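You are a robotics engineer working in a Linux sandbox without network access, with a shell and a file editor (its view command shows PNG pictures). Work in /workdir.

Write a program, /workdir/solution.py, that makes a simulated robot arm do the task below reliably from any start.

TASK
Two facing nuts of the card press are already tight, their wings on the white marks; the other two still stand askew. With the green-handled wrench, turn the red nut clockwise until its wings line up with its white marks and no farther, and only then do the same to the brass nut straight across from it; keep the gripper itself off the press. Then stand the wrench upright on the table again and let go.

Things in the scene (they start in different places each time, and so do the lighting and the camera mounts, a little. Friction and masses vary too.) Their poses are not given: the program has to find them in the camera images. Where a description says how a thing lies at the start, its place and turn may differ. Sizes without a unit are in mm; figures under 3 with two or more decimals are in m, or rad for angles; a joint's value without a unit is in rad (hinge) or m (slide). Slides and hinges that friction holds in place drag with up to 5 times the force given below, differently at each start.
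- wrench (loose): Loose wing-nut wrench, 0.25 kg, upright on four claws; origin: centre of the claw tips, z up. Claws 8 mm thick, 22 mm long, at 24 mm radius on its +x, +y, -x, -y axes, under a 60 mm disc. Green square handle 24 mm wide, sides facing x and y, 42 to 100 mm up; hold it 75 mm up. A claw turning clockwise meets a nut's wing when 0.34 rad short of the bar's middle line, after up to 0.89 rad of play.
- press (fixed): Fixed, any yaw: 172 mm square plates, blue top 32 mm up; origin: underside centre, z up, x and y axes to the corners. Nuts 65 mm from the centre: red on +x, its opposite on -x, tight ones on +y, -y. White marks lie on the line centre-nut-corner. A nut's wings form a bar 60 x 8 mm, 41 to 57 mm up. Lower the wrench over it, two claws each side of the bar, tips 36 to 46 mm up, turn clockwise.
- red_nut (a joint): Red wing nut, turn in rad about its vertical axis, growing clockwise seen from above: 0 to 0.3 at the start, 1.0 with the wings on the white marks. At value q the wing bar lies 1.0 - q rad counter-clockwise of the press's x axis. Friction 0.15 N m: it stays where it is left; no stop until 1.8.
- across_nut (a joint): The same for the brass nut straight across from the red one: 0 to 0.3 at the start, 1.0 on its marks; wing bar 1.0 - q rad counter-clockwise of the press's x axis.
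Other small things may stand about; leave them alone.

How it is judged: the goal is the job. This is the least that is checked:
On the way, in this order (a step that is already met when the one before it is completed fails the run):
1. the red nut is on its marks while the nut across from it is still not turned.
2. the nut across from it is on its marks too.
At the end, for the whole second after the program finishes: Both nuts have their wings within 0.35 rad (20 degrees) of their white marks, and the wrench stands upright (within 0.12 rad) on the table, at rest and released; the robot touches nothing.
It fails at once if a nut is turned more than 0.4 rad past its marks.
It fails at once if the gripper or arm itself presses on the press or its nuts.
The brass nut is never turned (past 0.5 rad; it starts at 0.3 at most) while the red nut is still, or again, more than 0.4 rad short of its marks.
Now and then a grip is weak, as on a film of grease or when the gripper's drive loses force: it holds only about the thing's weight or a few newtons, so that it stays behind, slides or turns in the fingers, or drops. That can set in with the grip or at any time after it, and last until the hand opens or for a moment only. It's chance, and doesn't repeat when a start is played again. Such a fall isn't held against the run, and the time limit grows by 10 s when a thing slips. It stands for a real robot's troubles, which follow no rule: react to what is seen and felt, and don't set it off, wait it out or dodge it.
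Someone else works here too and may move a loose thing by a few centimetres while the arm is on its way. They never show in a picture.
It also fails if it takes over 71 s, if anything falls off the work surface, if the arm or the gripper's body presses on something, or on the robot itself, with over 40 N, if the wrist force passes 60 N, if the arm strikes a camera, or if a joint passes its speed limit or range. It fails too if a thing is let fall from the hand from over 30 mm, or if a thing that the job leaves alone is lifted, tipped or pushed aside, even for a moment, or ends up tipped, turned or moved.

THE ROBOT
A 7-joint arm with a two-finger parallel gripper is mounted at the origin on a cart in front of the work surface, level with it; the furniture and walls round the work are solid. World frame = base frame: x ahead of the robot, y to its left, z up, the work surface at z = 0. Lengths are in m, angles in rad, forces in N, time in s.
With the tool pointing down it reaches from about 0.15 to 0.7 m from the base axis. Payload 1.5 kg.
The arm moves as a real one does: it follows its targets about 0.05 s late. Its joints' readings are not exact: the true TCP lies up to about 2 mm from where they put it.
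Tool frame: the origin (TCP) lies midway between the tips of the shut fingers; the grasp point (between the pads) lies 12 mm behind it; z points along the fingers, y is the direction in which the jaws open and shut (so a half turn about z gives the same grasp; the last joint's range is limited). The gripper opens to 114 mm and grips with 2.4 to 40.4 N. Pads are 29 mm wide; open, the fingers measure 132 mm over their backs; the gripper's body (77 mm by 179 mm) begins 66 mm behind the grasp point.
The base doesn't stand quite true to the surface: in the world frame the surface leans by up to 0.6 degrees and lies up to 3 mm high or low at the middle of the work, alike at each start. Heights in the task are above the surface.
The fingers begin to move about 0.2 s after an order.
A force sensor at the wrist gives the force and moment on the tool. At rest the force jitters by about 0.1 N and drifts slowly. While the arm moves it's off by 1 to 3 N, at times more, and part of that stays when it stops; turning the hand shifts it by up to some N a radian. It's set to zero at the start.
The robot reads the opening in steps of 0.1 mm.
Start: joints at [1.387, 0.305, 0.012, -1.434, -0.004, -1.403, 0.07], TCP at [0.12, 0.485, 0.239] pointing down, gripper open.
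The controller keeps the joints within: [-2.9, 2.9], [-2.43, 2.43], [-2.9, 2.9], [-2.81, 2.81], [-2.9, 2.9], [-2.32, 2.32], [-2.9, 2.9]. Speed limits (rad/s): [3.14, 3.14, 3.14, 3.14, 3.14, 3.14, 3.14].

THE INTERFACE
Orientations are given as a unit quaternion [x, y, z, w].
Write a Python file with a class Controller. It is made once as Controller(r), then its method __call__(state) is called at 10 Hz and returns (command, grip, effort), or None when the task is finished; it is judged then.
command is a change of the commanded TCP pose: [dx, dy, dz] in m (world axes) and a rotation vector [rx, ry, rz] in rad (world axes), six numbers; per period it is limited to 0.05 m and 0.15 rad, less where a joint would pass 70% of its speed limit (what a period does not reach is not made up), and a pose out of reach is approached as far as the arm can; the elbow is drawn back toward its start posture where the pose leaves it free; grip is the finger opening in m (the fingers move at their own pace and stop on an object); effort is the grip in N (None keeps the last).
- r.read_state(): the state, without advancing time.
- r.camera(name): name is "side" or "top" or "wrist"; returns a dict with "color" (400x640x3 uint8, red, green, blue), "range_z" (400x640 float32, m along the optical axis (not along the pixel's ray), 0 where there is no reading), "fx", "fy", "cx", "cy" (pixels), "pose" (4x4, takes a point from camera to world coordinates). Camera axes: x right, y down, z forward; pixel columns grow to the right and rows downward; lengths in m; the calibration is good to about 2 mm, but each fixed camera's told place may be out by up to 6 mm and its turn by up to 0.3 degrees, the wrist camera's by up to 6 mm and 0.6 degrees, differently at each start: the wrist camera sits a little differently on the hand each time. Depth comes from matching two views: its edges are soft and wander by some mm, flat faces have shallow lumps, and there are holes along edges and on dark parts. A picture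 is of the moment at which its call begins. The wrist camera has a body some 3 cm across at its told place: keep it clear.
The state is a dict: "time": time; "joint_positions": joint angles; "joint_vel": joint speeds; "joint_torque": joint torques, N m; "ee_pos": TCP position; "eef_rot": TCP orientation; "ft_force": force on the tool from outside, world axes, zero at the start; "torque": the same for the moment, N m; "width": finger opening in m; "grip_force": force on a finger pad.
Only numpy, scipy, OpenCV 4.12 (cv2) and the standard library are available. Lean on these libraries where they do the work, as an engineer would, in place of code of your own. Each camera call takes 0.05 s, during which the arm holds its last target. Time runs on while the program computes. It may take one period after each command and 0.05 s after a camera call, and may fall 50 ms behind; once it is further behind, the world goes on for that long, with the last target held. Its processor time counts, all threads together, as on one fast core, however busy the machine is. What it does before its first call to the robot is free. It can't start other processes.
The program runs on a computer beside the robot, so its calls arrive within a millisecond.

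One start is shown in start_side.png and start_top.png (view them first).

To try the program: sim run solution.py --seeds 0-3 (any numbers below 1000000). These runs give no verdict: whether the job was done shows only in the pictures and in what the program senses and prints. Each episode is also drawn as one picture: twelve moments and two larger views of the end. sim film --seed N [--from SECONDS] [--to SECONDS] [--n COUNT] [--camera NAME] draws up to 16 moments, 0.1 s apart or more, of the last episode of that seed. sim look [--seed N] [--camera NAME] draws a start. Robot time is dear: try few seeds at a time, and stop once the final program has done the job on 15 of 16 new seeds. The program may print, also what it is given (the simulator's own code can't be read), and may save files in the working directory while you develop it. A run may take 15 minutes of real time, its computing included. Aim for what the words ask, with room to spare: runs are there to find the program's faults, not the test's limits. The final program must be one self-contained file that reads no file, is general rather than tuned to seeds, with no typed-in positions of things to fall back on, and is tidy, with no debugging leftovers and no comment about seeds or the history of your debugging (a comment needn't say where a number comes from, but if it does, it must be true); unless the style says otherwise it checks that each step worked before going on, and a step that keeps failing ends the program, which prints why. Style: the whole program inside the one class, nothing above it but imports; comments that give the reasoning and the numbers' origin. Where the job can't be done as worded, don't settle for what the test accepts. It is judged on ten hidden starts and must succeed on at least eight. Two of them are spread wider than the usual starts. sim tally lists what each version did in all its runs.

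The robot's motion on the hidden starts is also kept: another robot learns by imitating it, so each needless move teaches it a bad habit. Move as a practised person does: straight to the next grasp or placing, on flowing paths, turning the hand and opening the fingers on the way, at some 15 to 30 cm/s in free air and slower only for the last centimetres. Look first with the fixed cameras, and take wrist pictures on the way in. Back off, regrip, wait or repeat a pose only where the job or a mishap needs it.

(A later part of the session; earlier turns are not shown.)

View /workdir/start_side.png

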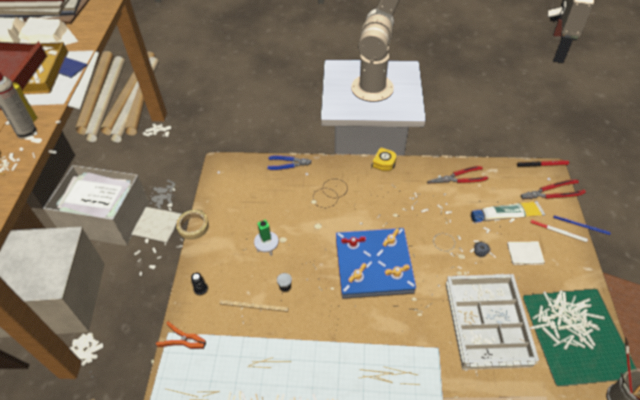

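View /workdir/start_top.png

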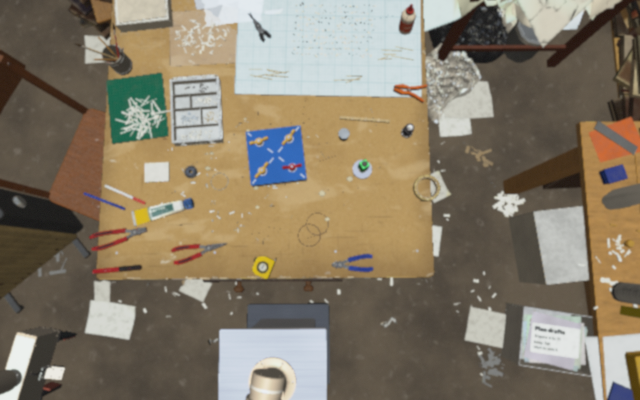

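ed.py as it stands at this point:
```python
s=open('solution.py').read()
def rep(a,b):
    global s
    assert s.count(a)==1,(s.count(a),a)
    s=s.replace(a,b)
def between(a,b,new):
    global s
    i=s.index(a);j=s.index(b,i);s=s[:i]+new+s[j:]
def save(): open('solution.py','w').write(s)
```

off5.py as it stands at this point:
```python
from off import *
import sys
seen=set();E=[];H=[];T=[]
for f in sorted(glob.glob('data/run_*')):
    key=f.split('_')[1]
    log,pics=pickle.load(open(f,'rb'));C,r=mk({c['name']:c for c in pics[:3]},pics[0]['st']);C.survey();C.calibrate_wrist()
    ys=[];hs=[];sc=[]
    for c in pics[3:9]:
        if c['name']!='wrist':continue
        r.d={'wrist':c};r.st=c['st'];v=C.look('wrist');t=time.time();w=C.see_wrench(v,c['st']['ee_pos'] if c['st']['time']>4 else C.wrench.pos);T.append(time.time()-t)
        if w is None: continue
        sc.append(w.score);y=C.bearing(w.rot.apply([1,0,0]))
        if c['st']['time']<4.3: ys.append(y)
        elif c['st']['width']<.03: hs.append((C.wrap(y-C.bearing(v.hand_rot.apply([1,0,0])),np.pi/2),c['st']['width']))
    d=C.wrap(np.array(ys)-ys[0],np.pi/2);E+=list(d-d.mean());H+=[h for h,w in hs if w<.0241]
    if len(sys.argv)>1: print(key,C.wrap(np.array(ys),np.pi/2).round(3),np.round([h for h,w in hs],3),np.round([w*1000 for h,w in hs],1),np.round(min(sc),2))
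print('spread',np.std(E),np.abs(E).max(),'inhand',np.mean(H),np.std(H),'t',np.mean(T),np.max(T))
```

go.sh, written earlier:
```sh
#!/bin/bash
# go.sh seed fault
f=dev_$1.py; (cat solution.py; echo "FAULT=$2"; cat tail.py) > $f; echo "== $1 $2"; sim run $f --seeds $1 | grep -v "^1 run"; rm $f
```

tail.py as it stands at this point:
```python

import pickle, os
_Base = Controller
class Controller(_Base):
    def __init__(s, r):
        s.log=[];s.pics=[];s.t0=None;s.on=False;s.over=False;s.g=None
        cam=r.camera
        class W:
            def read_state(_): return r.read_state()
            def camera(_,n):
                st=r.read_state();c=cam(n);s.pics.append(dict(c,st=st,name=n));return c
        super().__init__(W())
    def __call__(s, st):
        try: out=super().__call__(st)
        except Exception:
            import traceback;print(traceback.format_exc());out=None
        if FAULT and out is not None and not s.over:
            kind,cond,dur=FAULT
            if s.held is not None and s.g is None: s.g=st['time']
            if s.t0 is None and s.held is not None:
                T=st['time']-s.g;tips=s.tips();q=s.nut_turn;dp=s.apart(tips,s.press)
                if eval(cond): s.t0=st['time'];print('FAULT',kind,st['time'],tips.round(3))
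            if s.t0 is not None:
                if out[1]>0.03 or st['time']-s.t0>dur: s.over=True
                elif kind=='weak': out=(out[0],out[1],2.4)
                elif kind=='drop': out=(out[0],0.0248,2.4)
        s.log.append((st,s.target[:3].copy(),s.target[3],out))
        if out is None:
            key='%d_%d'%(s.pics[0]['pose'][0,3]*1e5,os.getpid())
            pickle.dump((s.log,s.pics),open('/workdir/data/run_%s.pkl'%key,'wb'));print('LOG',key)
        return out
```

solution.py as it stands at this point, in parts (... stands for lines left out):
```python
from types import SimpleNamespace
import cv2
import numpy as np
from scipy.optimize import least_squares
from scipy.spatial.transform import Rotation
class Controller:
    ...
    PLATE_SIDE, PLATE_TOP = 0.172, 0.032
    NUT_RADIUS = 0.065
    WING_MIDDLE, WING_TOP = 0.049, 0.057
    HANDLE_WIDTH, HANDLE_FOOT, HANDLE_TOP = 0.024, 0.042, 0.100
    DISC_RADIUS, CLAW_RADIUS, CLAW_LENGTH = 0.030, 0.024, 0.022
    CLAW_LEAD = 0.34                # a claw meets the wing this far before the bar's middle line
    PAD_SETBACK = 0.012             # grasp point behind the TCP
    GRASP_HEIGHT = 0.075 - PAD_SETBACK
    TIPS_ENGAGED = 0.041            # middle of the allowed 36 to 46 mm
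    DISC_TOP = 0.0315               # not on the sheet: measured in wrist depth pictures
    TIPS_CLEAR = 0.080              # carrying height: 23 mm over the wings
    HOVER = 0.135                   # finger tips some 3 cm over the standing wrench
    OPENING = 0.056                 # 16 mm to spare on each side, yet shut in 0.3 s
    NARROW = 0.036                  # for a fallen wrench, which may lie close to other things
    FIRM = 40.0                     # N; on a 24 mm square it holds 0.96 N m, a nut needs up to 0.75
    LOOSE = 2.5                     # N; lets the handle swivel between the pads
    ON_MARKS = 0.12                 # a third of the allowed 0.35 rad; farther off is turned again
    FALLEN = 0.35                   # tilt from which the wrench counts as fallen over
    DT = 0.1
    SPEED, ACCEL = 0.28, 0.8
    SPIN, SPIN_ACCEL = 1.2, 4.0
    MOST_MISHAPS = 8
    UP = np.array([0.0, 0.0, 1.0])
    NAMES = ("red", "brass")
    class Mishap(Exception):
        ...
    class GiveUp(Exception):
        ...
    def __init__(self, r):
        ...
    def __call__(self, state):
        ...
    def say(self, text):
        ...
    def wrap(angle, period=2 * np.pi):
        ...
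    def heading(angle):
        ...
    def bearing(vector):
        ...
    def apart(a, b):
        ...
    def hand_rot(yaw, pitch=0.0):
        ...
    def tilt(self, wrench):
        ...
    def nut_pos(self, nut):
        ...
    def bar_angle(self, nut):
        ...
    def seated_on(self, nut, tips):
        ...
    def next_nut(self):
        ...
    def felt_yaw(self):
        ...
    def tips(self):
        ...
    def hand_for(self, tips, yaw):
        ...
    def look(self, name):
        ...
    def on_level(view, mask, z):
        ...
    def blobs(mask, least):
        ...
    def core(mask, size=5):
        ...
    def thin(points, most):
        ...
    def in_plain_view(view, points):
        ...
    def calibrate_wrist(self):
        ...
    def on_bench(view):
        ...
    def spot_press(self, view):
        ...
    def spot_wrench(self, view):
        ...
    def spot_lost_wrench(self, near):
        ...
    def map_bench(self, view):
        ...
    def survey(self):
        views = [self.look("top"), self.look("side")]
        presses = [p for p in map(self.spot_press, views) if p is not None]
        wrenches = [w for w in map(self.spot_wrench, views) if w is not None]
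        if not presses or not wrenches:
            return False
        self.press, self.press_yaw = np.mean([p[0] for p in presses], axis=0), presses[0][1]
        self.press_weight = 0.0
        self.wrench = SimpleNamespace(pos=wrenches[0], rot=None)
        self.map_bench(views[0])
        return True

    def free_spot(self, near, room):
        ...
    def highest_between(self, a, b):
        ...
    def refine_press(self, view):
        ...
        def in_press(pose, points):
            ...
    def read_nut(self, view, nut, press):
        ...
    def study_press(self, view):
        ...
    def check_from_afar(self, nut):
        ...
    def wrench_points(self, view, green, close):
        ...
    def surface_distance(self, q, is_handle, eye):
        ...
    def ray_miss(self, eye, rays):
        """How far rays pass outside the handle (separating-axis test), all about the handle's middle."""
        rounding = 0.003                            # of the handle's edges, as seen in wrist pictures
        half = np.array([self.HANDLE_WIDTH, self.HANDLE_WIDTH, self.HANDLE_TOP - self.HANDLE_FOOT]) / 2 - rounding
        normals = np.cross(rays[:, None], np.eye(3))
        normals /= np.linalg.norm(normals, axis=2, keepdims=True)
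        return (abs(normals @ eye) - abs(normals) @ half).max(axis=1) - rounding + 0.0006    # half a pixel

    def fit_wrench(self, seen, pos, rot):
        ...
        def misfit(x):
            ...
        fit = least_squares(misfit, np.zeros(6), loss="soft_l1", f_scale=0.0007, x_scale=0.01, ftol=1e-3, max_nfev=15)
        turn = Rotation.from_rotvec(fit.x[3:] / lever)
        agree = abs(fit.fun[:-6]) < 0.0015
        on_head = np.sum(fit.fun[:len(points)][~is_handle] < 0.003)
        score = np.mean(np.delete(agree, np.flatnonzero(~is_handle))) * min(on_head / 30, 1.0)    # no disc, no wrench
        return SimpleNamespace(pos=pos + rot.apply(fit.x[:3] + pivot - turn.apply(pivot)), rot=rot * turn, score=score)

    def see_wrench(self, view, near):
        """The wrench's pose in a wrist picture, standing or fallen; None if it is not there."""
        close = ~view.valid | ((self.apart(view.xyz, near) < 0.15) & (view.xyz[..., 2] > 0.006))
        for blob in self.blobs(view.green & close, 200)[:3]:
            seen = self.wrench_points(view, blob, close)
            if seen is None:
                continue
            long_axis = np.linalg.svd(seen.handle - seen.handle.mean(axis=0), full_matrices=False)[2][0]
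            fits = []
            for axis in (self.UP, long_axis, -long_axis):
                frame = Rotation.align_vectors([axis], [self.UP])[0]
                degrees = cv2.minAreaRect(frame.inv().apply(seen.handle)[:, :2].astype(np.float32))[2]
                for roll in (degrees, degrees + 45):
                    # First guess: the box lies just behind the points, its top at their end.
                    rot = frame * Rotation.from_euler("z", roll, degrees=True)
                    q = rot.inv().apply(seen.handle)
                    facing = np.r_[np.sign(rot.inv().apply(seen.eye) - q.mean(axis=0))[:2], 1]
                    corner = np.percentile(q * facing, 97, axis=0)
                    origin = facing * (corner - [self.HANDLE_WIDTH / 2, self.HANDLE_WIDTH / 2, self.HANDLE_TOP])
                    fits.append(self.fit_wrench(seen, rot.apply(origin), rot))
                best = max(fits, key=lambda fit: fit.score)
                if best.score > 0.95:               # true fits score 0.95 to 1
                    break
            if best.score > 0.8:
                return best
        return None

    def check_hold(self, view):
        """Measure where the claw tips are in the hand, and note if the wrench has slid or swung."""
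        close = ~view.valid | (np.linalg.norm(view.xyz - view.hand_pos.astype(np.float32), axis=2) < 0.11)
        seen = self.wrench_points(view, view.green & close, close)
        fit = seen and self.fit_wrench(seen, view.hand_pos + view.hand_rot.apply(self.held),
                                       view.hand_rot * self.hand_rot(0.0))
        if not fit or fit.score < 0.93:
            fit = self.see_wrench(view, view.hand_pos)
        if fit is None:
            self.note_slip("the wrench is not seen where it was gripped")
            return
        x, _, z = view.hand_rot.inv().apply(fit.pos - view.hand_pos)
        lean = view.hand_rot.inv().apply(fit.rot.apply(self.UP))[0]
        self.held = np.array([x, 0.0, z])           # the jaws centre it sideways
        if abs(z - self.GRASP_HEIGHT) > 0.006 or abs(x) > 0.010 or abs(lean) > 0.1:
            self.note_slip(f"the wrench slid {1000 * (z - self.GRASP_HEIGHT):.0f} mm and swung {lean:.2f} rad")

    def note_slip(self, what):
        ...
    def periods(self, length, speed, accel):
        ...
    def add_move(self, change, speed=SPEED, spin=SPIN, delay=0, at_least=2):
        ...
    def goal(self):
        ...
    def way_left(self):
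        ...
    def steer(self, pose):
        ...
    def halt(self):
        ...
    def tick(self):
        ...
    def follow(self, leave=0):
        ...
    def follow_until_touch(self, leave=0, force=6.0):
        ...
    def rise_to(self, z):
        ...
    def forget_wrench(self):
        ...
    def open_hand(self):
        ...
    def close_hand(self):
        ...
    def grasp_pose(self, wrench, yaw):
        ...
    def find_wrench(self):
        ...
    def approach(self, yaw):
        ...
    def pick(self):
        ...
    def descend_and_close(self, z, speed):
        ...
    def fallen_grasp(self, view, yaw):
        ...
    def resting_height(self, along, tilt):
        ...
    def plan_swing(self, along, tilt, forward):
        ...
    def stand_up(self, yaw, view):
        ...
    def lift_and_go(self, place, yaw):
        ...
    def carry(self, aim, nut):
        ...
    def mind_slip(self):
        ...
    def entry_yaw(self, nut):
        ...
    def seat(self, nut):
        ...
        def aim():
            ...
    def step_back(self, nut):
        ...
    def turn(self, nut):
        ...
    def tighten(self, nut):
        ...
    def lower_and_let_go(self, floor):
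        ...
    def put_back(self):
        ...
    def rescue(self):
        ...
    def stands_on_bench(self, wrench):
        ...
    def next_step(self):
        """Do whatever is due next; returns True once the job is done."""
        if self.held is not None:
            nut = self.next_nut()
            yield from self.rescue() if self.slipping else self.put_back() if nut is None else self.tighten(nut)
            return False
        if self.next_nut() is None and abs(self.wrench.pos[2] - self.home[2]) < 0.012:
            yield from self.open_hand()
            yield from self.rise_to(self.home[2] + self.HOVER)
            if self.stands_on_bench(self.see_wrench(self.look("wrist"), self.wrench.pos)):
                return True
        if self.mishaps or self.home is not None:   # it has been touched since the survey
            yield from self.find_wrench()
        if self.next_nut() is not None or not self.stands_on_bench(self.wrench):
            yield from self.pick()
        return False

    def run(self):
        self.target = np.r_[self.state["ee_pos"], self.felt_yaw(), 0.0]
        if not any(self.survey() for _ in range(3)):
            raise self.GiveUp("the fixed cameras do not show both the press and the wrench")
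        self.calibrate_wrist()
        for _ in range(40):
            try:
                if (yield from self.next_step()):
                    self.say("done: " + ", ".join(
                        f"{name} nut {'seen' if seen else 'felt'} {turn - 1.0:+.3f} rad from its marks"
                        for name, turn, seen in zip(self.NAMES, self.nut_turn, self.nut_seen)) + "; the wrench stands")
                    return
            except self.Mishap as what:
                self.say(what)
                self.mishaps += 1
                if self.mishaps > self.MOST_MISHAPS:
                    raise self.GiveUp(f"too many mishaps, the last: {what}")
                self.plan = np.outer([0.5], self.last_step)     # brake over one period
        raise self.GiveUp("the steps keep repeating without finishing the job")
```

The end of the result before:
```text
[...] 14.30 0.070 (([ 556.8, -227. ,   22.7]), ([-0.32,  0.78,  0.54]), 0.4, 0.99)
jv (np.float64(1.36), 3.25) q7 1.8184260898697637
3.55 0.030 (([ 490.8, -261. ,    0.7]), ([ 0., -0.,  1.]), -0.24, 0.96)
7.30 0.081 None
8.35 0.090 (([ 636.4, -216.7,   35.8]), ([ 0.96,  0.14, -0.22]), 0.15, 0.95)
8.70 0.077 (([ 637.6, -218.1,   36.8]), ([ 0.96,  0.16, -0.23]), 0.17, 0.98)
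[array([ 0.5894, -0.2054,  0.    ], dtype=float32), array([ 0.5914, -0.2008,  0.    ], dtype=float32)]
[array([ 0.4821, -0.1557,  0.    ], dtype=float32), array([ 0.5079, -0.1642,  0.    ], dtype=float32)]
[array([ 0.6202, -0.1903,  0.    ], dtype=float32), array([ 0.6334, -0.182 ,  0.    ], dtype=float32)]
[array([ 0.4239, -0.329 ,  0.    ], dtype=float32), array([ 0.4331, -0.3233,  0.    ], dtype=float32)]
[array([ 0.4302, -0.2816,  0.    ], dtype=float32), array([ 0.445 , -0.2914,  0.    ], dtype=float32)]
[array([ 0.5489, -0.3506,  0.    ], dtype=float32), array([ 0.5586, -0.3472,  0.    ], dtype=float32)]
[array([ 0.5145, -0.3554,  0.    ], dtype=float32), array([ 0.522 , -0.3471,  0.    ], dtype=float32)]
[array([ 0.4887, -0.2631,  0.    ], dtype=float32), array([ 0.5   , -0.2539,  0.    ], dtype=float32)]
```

```bash
cd /workdir; python - <<'E'
from ed import *
rep("        return (abs(normals @ eye) - abs(normals) @ half).max(axis=1) - rounding + 0.0006    # half a pixel\n",
"        inset = 0.0006                              # outline pixels lie about a pixel inside the true edge\n        return (abs(normals @ eye) - abs(normals) @ half).max(axis=1) - rounding + inset\n")
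between("    def see_wrench","    def check_hold",'''    def fit_along(self, seen, axis):
        """The best fit that starts from a guess of the wrench's axis."""
        frame = Rotation.align_vectors([axis], [self.UP])[0]
        degrees = cv2.minAreaRect(frame.inv().apply(seen.handle)[:, :2].astype(np.float32))[2]
        fits = []
        for roll in (degrees, degrees + 45):
            # First guess: the box lies just behind the points, its top at their end.
            rot = frame * Rotation.from_euler("z", roll, degrees=True)
            q = rot.inv().apply(seen.handle)
            facing = np.r_[np.sign(rot.inv().apply(seen.eye) - q.mean(axis=0))[:2], 1]
            corner = np.percentile(q * facing, 97, axis=0)
            origin = facing * (corner - [self.HANDLE_WIDTH / 2, self.HANDLE_WIDTH / 2, self.HANDLE_TOP])
            fits.append(self.fit_wrench(seen, rot.apply(origin), rot))
        return max(fits, key=lambda fit: fit.score)

    def see_wrench(self, view, near):
        """The wrench's pose in a wrist picture, standing or fallen; None if it is not there."""
        close = ~view.valid | ((self.apart(view.xyz, near) < 0.15) & (view.xyz[..., 2] > 0.006))
        for blob in self.blobs(view.green & close, 200)[:3]:
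            seen = self.wrench_points(view, blob, close)
            if seen is None:
                continue
            best = self.fit_along(seen, self.UP)
            if best.score < self.GOOD_FIT:
                axis = np.linalg.svd(seen.handle - seen.handle.mean(axis=0), full_matrices=False)[2][0]
                best = max(best, self.fit_along(seen, axis), self.fit_along(seen, -axis), key=lambda fit: fit.score)
            if best.score > self.FAIR_FIT:
                return best
        return None

''')
rep("fit.score < 0.93","fit.score < self.GOOD_FIT")
rep("    DT = 0.1\n","    GOOD_FIT, FAIR_FIT = 0.9, 0.8   # fit scores; clear views of the wrench score 0.93 to 1\n    DT = 0.1\n")
save()
E
OMP_NUM_THREADS=1 python off5.py; sed -n '1,75p;400,900p' solution.py
```

```text
spread 0.0112484388059199 0.02726711344714857 inhand 0.012887512939515872 0.012421110071422076 t 0.02827626041003636 0.08573579788208008
from types import SimpleNamespace

import cv2
import numpy as np
from scipy.optimize import least_squares
from scipy.spatial.transform import Rotation


class Controller:
    """Tightens the red wing nut, then the brass one across from it, and puts the wrench back.

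    The fixed cameras give the rough layout. Wrist pictures taken on the way refine it, show how
    the wrench sits in the hand and confirm each nut. The job is a generator that yields one
    command per period. A hand pose is (x, y, z, yaw, pitch), pitch being about the jaws' axis.
    """

    # Sizes from the task sheet (m, rad).
    PLATE_SIDE, PLATE_TOP = 0.172, 0.032
    NUT_RADIUS = 0.065
    WING_MIDDLE, WING_TOP = 0.049, 0.057
    HANDLE_WIDTH, HANDLE_FOOT, HANDLE_TOP = 0.024, 0.042, 0.100
    DISC_RADIUS, CLAW_RADIUS, CLAW_LENGTH = 0.030, 0.024, 0.022
    CLAW_LEAD = 0.34                # a claw meets the wing this far before the bar's middle line
    PAD_SETBACK = 0.012             # grasp point behind the TCP
    GRASP_HEIGHT = 0.075 - PAD_SETBACK
    TIPS_ENGAGED = 0.041            # middle of the allowed 36 to 46 mm
    DISC_TOP = 0.0315               # not on the sheet: measured in wrist depth pictures

    TIPS_CLEAR = 0.080              # carrying height: 23 mm over the wings
    HOVER = 0.135                   # finger tips some 3 cm over the standing wrench
    OPENING = 0.056                 # 16 mm to spare on each side, yet shut in 0.3 s
    NARROW = 0.036                  # for a fallen wrench, which may lie close to other things
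    FIRM = 40.0                     # N; on a 24 mm square it holds 0.96 N m, a nut needs up to 0.75
    LOOSE = 2.5                     # N; lets the handle swivel between the pads
    ON_MARKS = 0.12                 # a third of the allowed 0.35 rad; farther off is turned again
    FALLEN = 0.35                   # tilt from which the wrench counts as fallen over
    GOOD_FIT, FAIR_FIT = 0.9, 0.8   # fit scores; clear views of the wrench score 0.93 to 1
    DT = 0.1
    SPEED, ACCEL = 0.28, 0.8
    SPIN, SPIN_ACCEL = 1.2, 4.0
    MOST_MISHAPS = 8
    UP = np.array([0.0, 0.0, 1.0])
    NAMES = ("red", "brass")

    class Mishap(Exception):
        """A step went wrong in a way that can be put right."""

    class GiveUp(Exception):
        """The job cannot go on."""

    def __init__(self, r):
        self.r = r
        self.rays = {}
        self.camera_shift = np.zeros(3)
        self.plan = np.zeros((0, 5))            # the pose steps still to be sent, one row a period
        self.last_step = np.zeros(5)
        self.opening, self.effort = self.OPENING, self.FIRM
        self.held = None                        # claw tips in the tool frame while the wrench is held
        self.slipping = False
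        self.touching = False
        self.nut_turn = [0.15, 0.15]            # middle of the start range, until seen
        self.nut_seen = [False, False]
        self.home = None                        # where the wrench stood: known to be bare bench
        self.mishaps = 0
        self.job = self.run()

    def __call__(self, state):
        self.state = state
        try:
            return next(self.job, None)
        except self.GiveUp as why:
            self.say(f"stopping: {why}")
            return None

    def say(self, text):
            # its rays graze the handle. Those that pass within it may border on a finger or
            # the cap instead, so their pull is capped.
            miss = self.ray_miss(viewpoint, outline @ turn)
            return np.r_[self.surface_distance((points - x[:3]) @ turn + pivot, is_handle, viewpoint + pivot),
                         2 * np.where(miss > 0, miss, 0.0006 * np.tanh(miss / 0.0006)), 0.1 * x]

        fit = least_squares(misfit, np.zeros(6), loss="soft_l1", f_scale=0.0007, x_scale=0.01, ftol=1e-3, max_nfev=15)
        turn = Rotation.from_rotvec(fit.x[3:] / lever)
        agree = abs(fit.fun[:-6]) < 0.0015
        on_head = np.sum(fit.fun[:len(points)][~is_handle] < 0.003)
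        score = np.mean(np.delete(agree, np.flatnonzero(~is_handle))) * min(on_head / 30, 1.0)    # no disc, no wrench
        return SimpleNamespace(pos=pos + rot.apply(fit.x[:3] + pivot - turn.apply(pivot)), rot=rot * turn, score=score)

    def fit_along(self, seen, axis):
        """The best fit that starts from a guess of the wrench's axis."""
        frame = Rotation.align_vectors([axis], [self.UP])[0]
        degrees = cv2.minAreaRect(frame.inv().apply(seen.handle)[:, :2].astype(np.float32))[2]
        fits = []
        for roll in (degrees, degrees + 45):
            # First guess: the box lies just behind the points, its top at their end.
            rot = frame * Rotation.from_euler("z", roll, degrees=True)
            q = rot.inv().apply(seen.handle)
            facing = np.r_[np.sign(rot.inv().apply(seen.eye) - q.mean(axis=0))[:2], 1]
            corner = np.percentile(q * facing, 97, axis=0)
            origin = facing * (corner - [self.HANDLE_WIDTH / 2, self.HANDLE_WIDTH / 2, self.HANDLE_TOP])
            fits.append(self.fit_wrench(seen, rot.apply(origin), rot))
        return max(fits, key=lambda fit: fit.score)

    def see_wrench(self, view, near):
        """The wrench's pose in a wrist picture, standing or fallen; None if it is not there."""
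        close = ~view.valid | ((self.apart(view.xyz, near) < 0.15) & (view.xyz[..., 2] > 0.006))
        for blob in self.blobs(view.green & close, 200)[:3]:
            seen = self.wrench_points(view, blob, close)
            if seen is None:
                continue
            best = self.fit_along(seen, self.UP)
            if best.score < self.GOOD_FIT:
                axis = np.linalg.svd(seen.handle - seen.handle.mean(axis=0), full_matrices=False)[2][0]
                best = max(best, self.fit_along(seen, axis), self.fit_along(seen, -axis), key=lambda fit: fit.score)
            if best.score > self.FAIR_FIT:
                return best
        return None

    def check_hold(self, view):
        """Measure where the claw tips are in the hand, and note if the wrench has slid or swung."""
        close = ~view.valid | (np.linalg.norm(view.xyz - view.hand_pos.astype(np.float32), axis=2) < 0.11)
        seen = self.wrench_points(view, view.green & close, close)
        fit = seen and self.fit_wrench(seen, view.hand_pos + view.hand_rot.apply(self.held),
                                       view.hand_rot * self.hand_rot(0.0))
        if not fit or fit.score < self.GOOD_FIT:
            fit = self.see_wrench(view, view.hand_pos)
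        if fit is None:
            self.note_slip("the wrench is not seen where it was gripped")
            return
        x, _, z = view.hand_rot.inv().apply(fit.pos - view.hand_pos)
        lean = view.hand_rot.inv().apply(fit.rot.apply(self.UP))[0]
        self.held = np.array([x, 0.0, z])           # the jaws centre it sideways
        if abs(z - self.GRASP_HEIGHT) > 0.006 or abs(x) > 0.010 or abs(lean) > 0.1:
            self.note_slip(f"the wrench slid {1000 * (z - self.GRASP_HEIGHT):.0f} mm and swung {lean:.2f} rad")

    def note_slip(self, what):
        if not self.slipping:
            self.say(what)
        self.slipping = True

    # ------------------------------------------------------------------ motion

    def periods(self, length, speed, accel):
        seconds = length / speed + speed / accel if length > speed ** 2 / accel else 2 * np.sqrt(length / accel)
        return int(np.ceil(seconds / self.DT))

    def add_move(self, change, speed=SPEED, spin=SPIN, delay=0, at_least=2):
        """Lay a ramped move over the plan. Overlapping moves add up, which rounds the corners."""
        change = np.r_[change, np.zeros(5 - len(change))]
        travel = self.periods(np.linalg.norm(change[:3]), speed, self.ACCEL)
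        turning = self.periods(np.linalg.norm(change[3:]), spin, self.SPIN_ACCEL)
        n, delay = max(travel, turning, at_least), max(delay, 0)
        ramp = speed / self.ACCEL if travel >= turning else spin / self.SPIN_ACCEL
        middle = np.arange(n) + 0.5
        pace = np.minimum(np.minimum(middle, n - middle), ramp / self.DT)
        self.plan = np.vstack([self.plan, np.zeros((max(0, delay + n - len(self.plan)), 5))])
        self.plan[delay:delay + n] += np.outer(pace / pace.sum(), change)
        return delay + n

    def goal(self):
        return self.target + self.plan.sum(axis=0)

    def way_left(self):
        return self.apart(self.goal(), self.target)

    def steer(self, pose):
        """Bend the rest of the plan so that it ends above a new pose."""
        self.add_move((pose - self.goal()) * [1, 1, 0, 1, 1], at_least=max(3, len(self.plan)))

    def halt(self):
        self.plan = np.zeros((0, 5))

    def tick(self):
        """Send one period of the plan, then check what the hand feels."""
        step, self.plan = self.plan[:1].sum(axis=0), self.plan[1:]
        # What exceeds a period's limits would be lost, so it is put off to the next periods.
        excess = max(np.linalg.norm(step[:3]) / 0.033, np.linalg.norm(step[3:]) / 0.135)
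        if excess > 1:
            self.add_move(step - step / excess)
            step = step / excess
        rot = self.hand_rot(*self.target[3:])
        command = np.r_[step[:3], (self.hand_rot(*(self.target + step)[3:]) * rot.inv()).as_rotvec()]
        if not self.touching and np.linalg.norm(self.last_step[:3]) < 0.005:
            # Slow and free: trim away the standing error, less the arm's lag of half a period.
            error = np.r_[self.target[:3] - self.state["ee_pos"],
                          (rot * Rotation.from_quat(self.state["eef_rot"]).inv()).as_rotvec()]
            lag = 0.55 * np.r_[self.last_step[:3], 0.0, 0.0, self.last_step[3]]
            limit = np.repeat([0.002, 0.01], 3)
            command += np.clip(0.2 * (error - lag), -limit, limit)
        self.target, self.last_step = self.target + step, step
        squeeze = self.state["grip_force"]
        yield command, self.opening, self.effort

        if self.held is not None:
            if self.state["width"] < 0.6 * self.HANDLE_WIDTH:
                self.forget_wrench()
                raise self.Mishap("the wrench left the fingers")
            if self.state["width"] > self.HANDLE_WIDTH + 0.0015:
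                self.note_slip("the handle is turning in the fingers")
            # One low reading can also come from a sideways knock unloading that pad.
            if max(squeeze, self.state["grip_force"]) < 0.5 * self.effort:
                self.note_slip("the grip has gone weak")
        force = np.array(self.state["ft_force"])
        if np.linalg.norm(force) > 35:              # well short of the 60 N limit
            yield 0.004 * np.r_[force / np.linalg.norm(force), 0, 0, 0], self.opening, self.effort
            raise self.Mishap("the hand met something")

    def follow(self, leave=0):
        while len(self.plan) > leave:
            yield from self.tick()

    def follow_until_touch(self, leave=0, force=6.0):
        """Go on down the plan; stop and return True if something pushes back (motion alone reads 3 N)."""
        before = self.state["ft_force"][2]
        while len(self.plan) > leave:
            yield from self.tick()
            if self.state["ft_force"][2] - before > force:
                self.halt()
                self.add_move((self.state["ee_pos"] - self.target[:3]) * self.UP)
                yield from self.follow()
                return True
        return False

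    def rise_to(self, z):
        if self.target[2] < z:
            self.add_move((z - self.goal()[2]) * self.UP, speed=0.2)
            yield from self.follow()

    # ------------------------------------------------------------------ taking the wrench

    def forget_wrench(self):
        self.wrench = SimpleNamespace(pos=self.tips(), rot=None)
        self.held, self.slipping = None, False

    def open_hand(self):
        self.opening = self.OPENING
        for _ in range(15):
            if self.state["width"] > 0.036:         # past the handle's 34 mm diagonal
                self.touching = False
                return
            yield from self.tick()
        raise self.Mishap("the hand does not open")

    def close_hand(self):
        shutting = self.opening - 0.003
        self.opening, self.effort = 0.0, self.FIRM
        for _ in range(15):
            before = self.state["width"]
            yield from self.tick()
            width = self.state["width"]
            if self.state["grip_force"] > 0.5 * self.effort and width < self.HANDLE_WIDTH + 0.0015:
                break
            if width < shutting and abs(width - before) < 0.0002:
                break
        if abs(width - self.HANDLE_WIDTH) > 0.002:
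            raise self.Mishap(f"the fingers stopped at {1000 * width:.0f} mm, not on the handle's flats")

    def grasp_pose(self, wrench, yaw):
        """The hand pose on the handle's flats nearest to that yaw."""
        if wrench.rot is None:
            return np.r_[wrench.pos, yaw, 0.0]
        axis = wrench.rot.apply(self.UP)
        if self.tilt(wrench) > self.FALLEN:         # straight down, jaws across the handle
            yaw += self.wrap(self.bearing(axis) - yaw, np.pi)
            return np.r_[wrench.pos + self.GRASP_HEIGHT * axis, yaw, 0.0]
        yaw += self.wrap(self.bearing(wrench.rot.apply([1, 0, 0])) - yaw, np.pi / 2)
        pitch = np.arcsin(axis @ self.heading(yaw))
        return np.r_[wrench.pos + self.GRASP_HEIGHT * axis, yaw, pitch if abs(pitch) > 0.05 else 0.0]

    def find_wrench(self):
        """After letting go or a drop: look until the wrench lies still."""
        yield from self.open_hand()
        before = None
        for _ in range(8):
            seen = self.see_wrench(self.look("wrist"), self.wrench.pos)
            if seen is None:
                break
            self.wrench = seen
            if before is not None and np.linalg.norm(seen.pos - before.pos) < 0.004:
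                return
            before = seen
            yield from self.tick()
        highest = self.press[2] + self.WING_TOP     # it might stand on a nut
        yield from self.rise_to(highest + self.HOVER)
        self.wrench = SimpleNamespace(pos=np.r_[self.spot_lost_wrench(self.wrench.pos)[:2], highest], rot=None)

    def approach(self, yaw):
        """Fly to above the wrench, which may be moved meanwhile; returns the grasp pose."""
        pose = self.grasp_pose(self.wrench, yaw)
        hover = max(self.wrench.pos[2] + self.HOVER, self.highest_between(self.target, pose) + 0.04)
        climb = hover - self.target[2]
        delay = self.add_move(climb * self.UP, speed=0.2) - 1 if climb > 0.005 else 0
        n = self.add_move((pose - self.target) * [1, 1, 0, 1, 1], delay=delay)
        if climb < 0:
            self.add_move(climb * self.UP, delay=n // 3, at_least=n - n // 3)
< truncated lines 297-317 >
        if self.home is None:
            yaw = np.clip(self.entry_yaw(0), outward, outward + 1.1)
        else:
            yaw = np.clip(self.target[3], outward - (1.8 if self.next_nut() is None else 0.1), outward + 1.2)
        pose = self.grasp_pose(self.wrench, yaw)
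        standing = self.wrench.rot is not None and self.tilt(self.wrench) < self.FALLEN
        if standing and self.apart(pose, self.target) < 0.010 and self.target[2] > pose[2] - 0.015:
            self.steer(pose)                        # the open fingers are round it, or right above
        else:
            pose, view = yield from self.approach(yaw)
            if self.tilt(self.wrench) > self.FALLEN:
                if self.home is None:
                    raise self.GiveUp("the wrench is not standing at the start")
                yield from self.stand_up(pose[3], view)
                return
        if self.home is None:
            self.home = self.wrench.pos
        yield from self.descend_and_close(pose[2], speed=0.15)
        self.held = self.GRASP_HEIGHT * self.UP

    def descend_and_close(self, z, speed):
        self.add_move((z - self.goal()[2]) * self.UP, speed=speed, delay=len(self.plan) - 3)
        # The fingers start 0.2 s after the order, so it is given that long before arriving.
        if (yield from self.follow_until_touch(leave=2)):
            yield from self.rise_to(self.wrench.pos[2] + self.HOVER)
            raise self.Mishap("the fingers landed on something")
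        yield from self.close_hand()

    # ------------------------------------------------------------------ a fallen wrench

    def fallen_grasp(self, view, yaw):
        """A pose on the fallen handle where the hand clears all else, and its place along the wrench."""
        others = view.xyz[self.core(view.valid & ~view.green) & (view.xyz[..., 2] < view.hand_pos[2] - 0.01)
                          & (self.apart(view.xyz, self.wrench.pos) < 0.2)]
        own = self.wrench.rot.inv().apply(others - self.wrench.pos)
        others = others[(np.hypot(own[:, 0], own[:, 1]) > self.DISC_RADIUS + 0.004) | (own[:, 2] > self.HANDLE_FOOT)]
        for along in (0.085, 0.091, 0.067):               # best near its end, for the most leverage
            point = self.wrench.pos + along * self.wrench.rot.apply(self.UP)
            x, y, _ = abs(self.hand_rot(yaw).inv().apply(others - point)).T
            # Outlines of the open fingers and of the gripper's body, with 3 to 4 mm to spare.
            under_fingers = others[(x < 0.018) & (y > 0.016) & (y < self.NARROW / 2 + 0.012), 2]
            under_body = others[(x < 0.042) & (y < 0.093), 2] - 0.066
            heights = np.sort(np.r_[under_fingers, under_body, np.full(10, self.home[2])])
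            z = max(point[2] - self.PAD_SETBACK, heights[-10] + 0.005)
            if z < point[2] + 0.003:                # the pads still cover a third of the handle's side
                return np.r_[point[:2], z, yaw, 0.0], along
        raise self.GiveUp("the fallen wrench cannot be gripped without touching something else")

    def resting_height(self, along, tilt):
        """Height of a point of the axis when the tilted wrench rests on a claw, the disc's rim or the handle."""
        edges = [(self.CLAW_RADIUS + 0.004, 0.0), (self.DISC_RADIUS, self.CLAW_LENGTH),
                 (self.DISC_RADIUS, self.DISC_TOP), (self.HANDLE_WIDTH / 2, self.HANDLE_TOP)]
        return np.max([(along - s) * np.cos(tilt) + radius * np.sin(tilt) for radius, s in edges], axis=0)

    def plan_swing(self, along, tilt, forward):
        """Plan the gripped point's arc about the lowest claw's edge, from that tilt to upright."""
        tilts = tilt * (1 + np.cos(np.linspace(0, np.pi, int(9 + 8 * tilt)))) / 2
        reach = along * np.sin(tilts) - (self.CLAW_RADIUS + 0.004) * np.cos(tilts)
        path = np.outer(reach, forward) + np.outer(self.resting_height(along, tilts), self.UP)
        self.plan = np.c_[np.diff(path, axis=0), np.zeros((len(path) - 1, 2))]

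    def stand_up(self, yaw, view):
        """Raise a fallen wrench by its handle's end, which swivels between loosened pads."""
        self.say("standing the fallen wrench up")
        axis, tilt = self.wrench.rot.apply(self.UP), self.tilt(self.wrench)
        forward = self.heading(self.bearing(axis))
        pose, along = self.fallen_grasp(view, yaw)
        self.steer(pose)
        self.opening = self.NARROW
        yield from self.follow(leave=2)
        yield from self.descend_and_close(pose[2], speed=0.12)

        middle = self.wrench.pos + self.HANDLE_FOOT * axis
        aloft = self.wrench.pos[2] + along * axis[2] - self.resting_height(along, tilt) - self.home[2]
        if tilt > 2.0 or aloft > 0.008 or self.apart(self.free_spot(self.wrench.pos, 0.035), self.wrench.pos) > 0.01:
            # It lies on or against something: take it to bare bench first, just as it is.
            spot = self.free_spot(middle, 0.075)
            lift = max(self.highest_between(middle, spot) + 0.02 - aloft, 0.02)
            self.add_move((spot - middle) * [1, 1, 0], speed=0.2, delay=self.add_move(lift * self.UP, speed=0.15) - 1)
            self.add_move(-(lift + aloft) * self.UP, speed=0.08, delay=len(self.plan) - 1)
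            self.wrench = SimpleNamespace(pos=spot, rot=None)
            yield from self.follow(leave=6)
            yield from self.follow_until_touch(force=4.0)

        # Its own weight swings it until it hangs some 0.5 rad from upright. From there a claw,
        # pressed lightly on the bench, gives the hold that the rest of the swing needs.
        self.effort = self.LOOSE
        self.plan_swing(along, min(tilt, 1.8), forward)         # 1.8 rad: lying on disc and handle
        yield from self.follow()
        for _ in range(2):
            wrench = self.see_wrench(self.look("wrist"), self.target)
            if wrench is None or self.state["width"] < 0.6 * self.HANDLE_WIDTH or self.tilt(wrench) < 0.15:
                break
            tilt, axis = self.tilt(wrench), wrench.rot.apply(self.UP)
            aloft = wrench.pos[2] - self.resting_height(0.0, tilt) - self.home[2]
            self.touching = True
            self.add_move(-(max(aloft, 0) + 0.006) * self.UP, speed=0.04)
            yield from self.follow()
            self.plan_swing(along, tilt, forward * np.sign(forward @ axis))
            self.add_move(-0.005 * self.UP, at_least=len(self.plan))
            yield from self.follow()
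        self.wrench = SimpleNamespace(pos=self.target[:3] * [1, 1, 0], rot=None)
        yield from self.open_hand()

    # ------------------------------------------------------------------ carrying and turning

    def lift_and_go(self, place, yaw):
        """Plan the way to above a place, and check during the lift that the wrench comes along."""
        tips = self.tips()
        height = max(max(place[2], self.home[2]) + self.TIPS_CLEAR, self.highest_between(tips, place) + 0.015)
        pose = self.hand_for(np.r_[place[:2], height], yaw)
        climb = pose[2] - self.goal()[2]
        if climb < 0.015:                           # already aloft
            self.add_move(pose - self.goal())
            return
        # Off a nut, go gently and straight up until the claws are free: brisk starts sway the hand.
        off_nut = any(self.seated_on(nut, tips) for nut in (0, 1))
        n = self.add_move(climb * self.UP, speed=0.1 if off_nut else 0.2)
        self.add_move(pose - self.goal(), delay=n - (2 if off_nut else 3))
        if not self.slipping:
            for _ in range(3):
                yield from self.tick()
            self.check_hold(self.look("wrist"))
            if self.slipping:
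                raise self.Mishap("the wrench is staying behind")

    def carry(self, aim, nut):
        """Carry the wrench to above aim() = (place, yaw), which sharpens with each picture.

        The first picture comes once the nut just left shows beside the disc, the last one just
        before arriving. Returns False if the pictures show that another nut needs the wrench first.
        """
        yield from self.lift_and_go(*aim())
        way, last = self.way_left(), 0.015
        for distance in [*np.arange(way - 0.11, 0.05, -0.15), last]:
            yield from self.tick()
            while self.way_left() > distance:
                self.mind_slip()
                yield from self.tick()
            view = self.look("wrist")
            self.check_hold(view)
            self.study_press(view)
            self.mind_slip()
            if self.next_nut() != nut:
                return False
            self.steer(self.hand_for(*aim()))
        for turned in range(2 if nut is None else nut):
            if not self.nut_seen[turned]:
                self.check_from_afar(turned)
        return self.next_nut() == nut

    def mind_slip(self):
        """A slipping wrench goes on only if its goal is as near as any bare piece of bench."""
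        if self.slipping and self.apart(self.free_spot(self.target, 0.05), self.target) < self.way_left() - 0.02:
            raise self.Mishap("setting the wrench down to grip it afresh")

    def entry_yaw(self, nut):
        """A hand yaw that puts the claws midway between the wings.

        Joint 7 reads the hand's bearing from the base less its yaw. Of the four yaws that fit, this
        one ends the turn with the joint between -0.6 and 1.0 rad. On the brass nut it goes a quarter
        turn on if the red nut, which is to be checked, would otherwise be hidden behind the hand.
        """
        least = self.bearing(self.press) - 1.0
        finish = least + (self.press_yaw + self.CLAW_LEAD - least) % (np.pi / 2)
        yaw = finish + 1.0 - self.nut_turn[nut] + np.pi / 4 - self.CLAW_LEAD
        return yaw - np.pi / 2 if nut == 1 and np.cos(yaw - self.press_yaw) < -0.7 else yaw

    def seat(self, nut):
        """Bring the claws down round the nut. Returns False if another nut is due instead."""
        rough = self.entry_yaw(nut)

        def aim():
            return self.nut_pos(nut), rough + self.wrap(self.bar_angle(nut) + np.pi / 4 - rough, np.pi / 2)

        if not (yield from self.carry(aim, nut)):
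            return False
        if not self.press_weight:
            raise self.GiveUp("the wrist camera does not find the press's marks")
        depth = self.hand_for(self.nut_pos(nut) + self.TIPS_ENGAGED * self.UP, rough)[2]
        self.add_move((depth - self.goal()[2]) * self.UP, speed=0.08, delay=len(self.plan) - 2)
        if (yield from self.follow_until_touch()):
            self.check_hold(self.look("wrist"))
        if not self.seated_on(nut, self.tips()):
            yield from self.step_back(nut)
            raise self.Mishap(f"the claws did not go down round the {self.NAMES[nut]} nut")
        return True

    def step_back(self, nut):
        """After a failed try, draw back until the nut lies under the camera and take a fresh look."""
        yaw = self.goal()[3]
        yield from self.lift_and_go(self.nut_pos(nut) - 0.08 * self.heading(yaw), yaw)
        yield from self.follow()
        self.study_press(self.look("wrist"))

    def turn(self, nut):
        """Turn the seated wrench until the wings lie on the marks, and ease off them again."""
        way = np.sign(1.0 - self.nut_turn[nut])     # clockwise, unless a knock sent the nut too far
        claw_to_bar = (way * (self.target[3] - self.bar_angle(nut))) % (np.pi / 2)
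        finish = self.target[3] - way * (claw_to_bar - self.CLAW_LEAD) - (1.0 - self.nut_turn[nut])
        self.touching, self.nut_seen[nut] = True, False
        force_free, moment_free = np.array(self.state["ft_force"]), self.state["torque"][2]
        tips = self.nut_pos(nut) + self.TIPS_ENGAGED * self.UP
        most = np.array([0.002, 0.002, 0.002, np.inf, 0.03])    # a period's share of any straightening
        drag, pace = 0.0, np.inf
        while pace > 0.002:
            if self.slipping:
                raise self.Mishap("gripping the wrench afresh on the nut")
            # Under load the hand's yaw trails its target, by a measured 0.01 rad plus 0.03 per N m.
            left = max(way * (self.target[3] - finish) + 0.01 + 0.03 * drag, 0.0)
            # If the grip gives way, the strained joint 7 springs on at some 3 rad/s per N m.
            # A stiff nut is turned more slowly, so that the sum stays under the speed limit.
            spin = np.clip(1.5 - 1.5 * drag, 0.35, 0.9)
            pace = min(abs(self.last_step[3]) + self.SPIN_ACCEL * self.DT ** 2, spin * self.DT, 0.6 * left + 0.01, left)
            # Off centre, one claw drives alone and pushes the hand aside: give way to that push.
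            push = (self.state["ft_force"] - force_free) * [1, 1, 0]
            size = np.linalg.norm(push)
            if size > 4:
                tips = tips + push / size * min(1e-4 * (size - 4), 0.0015)
            self.plan = np.clip([self.hand_for(tips, self.target[3] - way * pace) - self.target], -most, most)
            yield from self.tick()
            drag = max(way * (self.state["torque"][2] - moment_free), 0.0)
            if drag > 0.08 and not self.slipping:   # half the least friction: the nut is being driven
                self.nut_turn[nut] = 1.0 - self.wrap(self.felt_yaw() - finish)
        self.add_move([0, 0, 0, way * 0.4])         # back to the middle of the play
        yield from self.follow(leave=4)
        self.touching = False
        if abs(self.nut_turn[nut] - 1.0) > self.ON_MARKS:
            yield from self.step_back(nut)
            raise self.Mishap(f"the {self.NAMES[nut]} nut was not felt to turn")

    def tighten(self, nut):
        if self.seated_on(nut, self.tips()) or (yield from self.seat(nut)):
            yield from self.turn(nut)

    # ------------------------------------------------------------------ letting go

    def lower_and_let_go(self, floor):
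        """Down to the floor's height, the last centimetre by feel, and open the hand there."""
        drop = self.goal()[2] - self.held[2] - floor
        if drop > 0.012:
            self.add_move((0.008 - drop) * self.UP, speed=0.15, delay=len(self.plan) - 2)
            drop = 0.008
        touched = yield from self.follow_until_touch(leave=1)
        if not touched:
            self.touching = True
            self.add_move(-(max(drop, 0) + 0.004) * self.UP, speed=0.025)
            yield from self.follow_until_touch(force=2.0)       # the floor takes over its 2.5 N weight
        self.forget_wrench()
        yield from self.open_hand()

    def put_back(self):
        outward = self.bearing(self.home)
        yaw = np.clip(self.goal()[3], outward - 2.4, outward + 2.4)     # within joint 7's range
        if (yield from self.carry(lambda: (self.home, yaw), None)):
            yield from self.lower_and_let_go(self.home[2])

    def rescue(self):
        """A weak grip may last until the hand opens: rest the wrench somewhere near and open."""
        self.check_hold(self.look("wrist"))
```

```bash
cd /workdir; python - <<'E'
from ed import *
rep('''        if abs(z - self.GRASP_HEIGHT) > 0.006 or abs(x) > 0.010 or abs(lean) > 0.1:
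            self.note_slip(f"the wrench slid {1000 * (z - self.GRASP_HEIGHT):.0f} mm and swung {lean:.2f} rad")
''','''        slide = z - self.GRASP_HEIGHT               # a sound grip reads -3 to 0 mm
        if not -0.009 < slide < 0.005 or abs(x) > 0.010 or abs(lean) > 0.1:
            self.note_slip(f"the wrench slid {1000 * slide:.0f} mm and swung {lean:.2f} rad")
''')
rep('''            yaw += self.wrap(self.bearing(axis) - yaw, np.pi)
''','''            outward = self.bearing(wrench.pos)
            yaw = np.clip(yaw, outward - 1.0, outward + 1.0)    # a quarter turn more still suits joint 7
            yaw += self.wrap(self.bearing(axis) - yaw, np.pi)
''')
rep('''        if not self.slipping:
            for _ in range(3):
                yield from self.tick()
            self.check_hold(self.look("wrist"))
            if self.slipping:
                raise self.Mishap("the wrench is staying behind")
''','''        if self.slipping:                           # known already: this is the way to set it down
            return
        for period in (1, 2, 3):                    # by the third the hand is 1 to 2 cm up
            yield from self.tick()
            if period == 3:
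                self.check_hold(self.look("wrist"))
            if self.slipping:
                raise self.Mishap("the wrench does not come along")
''')
rep('''    def halt(self):
        self.plan = np.zeros((0, 5))

''','')
rep("                self.halt()\n","                self.plan = self.plan[:0]\n")
rep("clear views of the wrench score","clear views of the standing wrench score")
rep("(0.085, 0.091, 0.067):               #","(0.085, 0.091, 0.067):         #")
between("        self.r = r\n","        self.job = self.run()",'''        self.r = r
        self.state = None
        self.rays = {}                          # per camera, each pixel's ray
        self.camera_shift = np.zeros(3)         # correction of the wrist camera's place, tool frame

        self.target = None                      # the hand pose commanded so far
        self.plan = np.zeros((0, 5))            # the pose steps still to be sent, one row a period
        self.last_step = np.zeros(5)
        self.opening, self.effort = self.OPENING, self.FIRM
        self.touching = False                   # in contact, so that pose errors are not to be trimmed

        self.press = self.press_yaw = None
        self.press_weight = 0.0                 # of the wrist pictures behind that estimate
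        self.nut_turn = [0.15, 0.15]            # middle of the start range, until seen
        self.nut_seen = [False, False]          # seen since it was last turned
        self.clutter = self.spots = self.room = None
        self.wrench = None                      # pose when not held; rot is None if only roughly known
        self.home = None                        # where it stood at first: known to be bare bench
        self.held = None                        # claw tips in the tool frame while it is held
        self.slipping = False
        self.mishaps = 0
''')
rep("        self.press_weight = 0.0\n        self.wrench","        self.wrench")
rep('''            yield from self.rescue() if self.slipping else self.put_back() if nut is None else self.tighten(nut)
''','''            if self.slipping:
                yield from self.rescue()
            elif nut is not None:
                yield from self.tighten(nut)
            else:
                yield from self.put_back()
''')
rep('''        for _ in range(40):
''','''        for _ in range(40):                         # an undisturbed job takes five steps
''')
rep('''        agree = abs(fit.fun[:-6]) < 0.0015
        on_head = np.sum(fit.fun[:len(points)][~is_handle] < 0.003)
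        score = np.mean(np.delete(agree, np.flatnonzero(~is_handle))) * min(on_head / 30, 1.0)    # no disc, no wrench
''','''        of_handle, of_disc, of_outline, _ = np.split(abs(fit.fun), [len(seen.handle), len(points), -6])
        score = np.mean(np.r_[of_handle, of_outline] < 0.0015)
        score *= min(np.sum(of_disc < 0.003) / 30, 1.0)         # a green thing without a disc is no wrench
''')
save()
t=open('tail.py').read()
t=t.replace("    def __call__(s, st):","""    def bar_angle(s,nut):
        bad=FAULT and FAULT[0]=='bar' and s.mishaps==0 and nut==0
        return super().bar_angle(nut)+(np.pi/4 if bad else 0)
    def __call__(s, st):""")
open('tail.py','w').write(t)
E
./go.sh 9 '("bar","False",0)' >o6 & ./go.sh 2 '("drop","q[0]>.9 and dp<.055 and tips[2]>.07",.2)' > o3 & ./go.sh 5 '("drop","q[0]<.5 and dp<.17",.2)' > o8; wait; cat o6 o3 o8
```

```text
== 9 ("bar","False",0)
seed 9: ran (22.25 s, 0.05 s of it while the program computed)
  peaks (forces smoothed over 0.04 s; joint_speed as a share of its limit): {'wrist_N': 19.01, 'joint_speed': 0.46}; upsets: ['wrench was moved 22 mm at 3.0 s']
  printed:
    [ 8.6 s] the claws did not go down round the red nut
    [20.9 s] done: red nut seen +0.005 rad from its marks, brass nut seen +0.011 rad from its marks; the wrench stands
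    LOG 32996_2548
seed 9 drawn, picture: /workdir/pics/film_40_9.png
== 2 ("drop","q[0]>.9 and dp<.055 and tips[2]>.07",.2)
seed 2: ran (23.75 s)
  peaks (forces smoothed over 0.04 s; joint_speed as a share of its limit): {'wrist_N': 6.72, 'joint_speed': 0.51}; upsets: ['wrench was moved 19 mm at 3.0 s']
  printed:
    FAULT drop 9.6 [ 0.625 -0.002  0.088]
    [ 9.8 s] the grip has gone weak
    [10.2 s] the wrench left the fingers
    [22.4 s] done: red nut seen -0.005 rad from its marks, brass nut seen -0.018 rad from its marks; the wrench stands
    LOG 34412_2546
seed 2 drawn, picture: /workdir/pics/film_41_2.png
== 5 ("drop","q[0]<.5 and dp<.17",.2)
seed 5: ran (35.31 s, 0.26 s of it while the program computed)
  peaks (forces smoothed over 0.04 s; joint_speed as a share of its limit): {'wrist_N': 7.42, 'joint_speed': 0.48}
  printed:
    FAULT drop 6.6 [ 0.644 -0.176  0.09 ]
    [ 6.8 s] the grip has gone weak
    [ 7.2 s] the wrench left the fingers
    [ 9.8 s] standing the fallen wrench up
    [34.0 s] done: red nut seen +0.011 rad from its marks, brass nut seen -0.015 rad from its marks; the wrench stands
    LOG 33313_2545
seed 5 drawn, picture: /workdir/pics/film_39_5.png
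```

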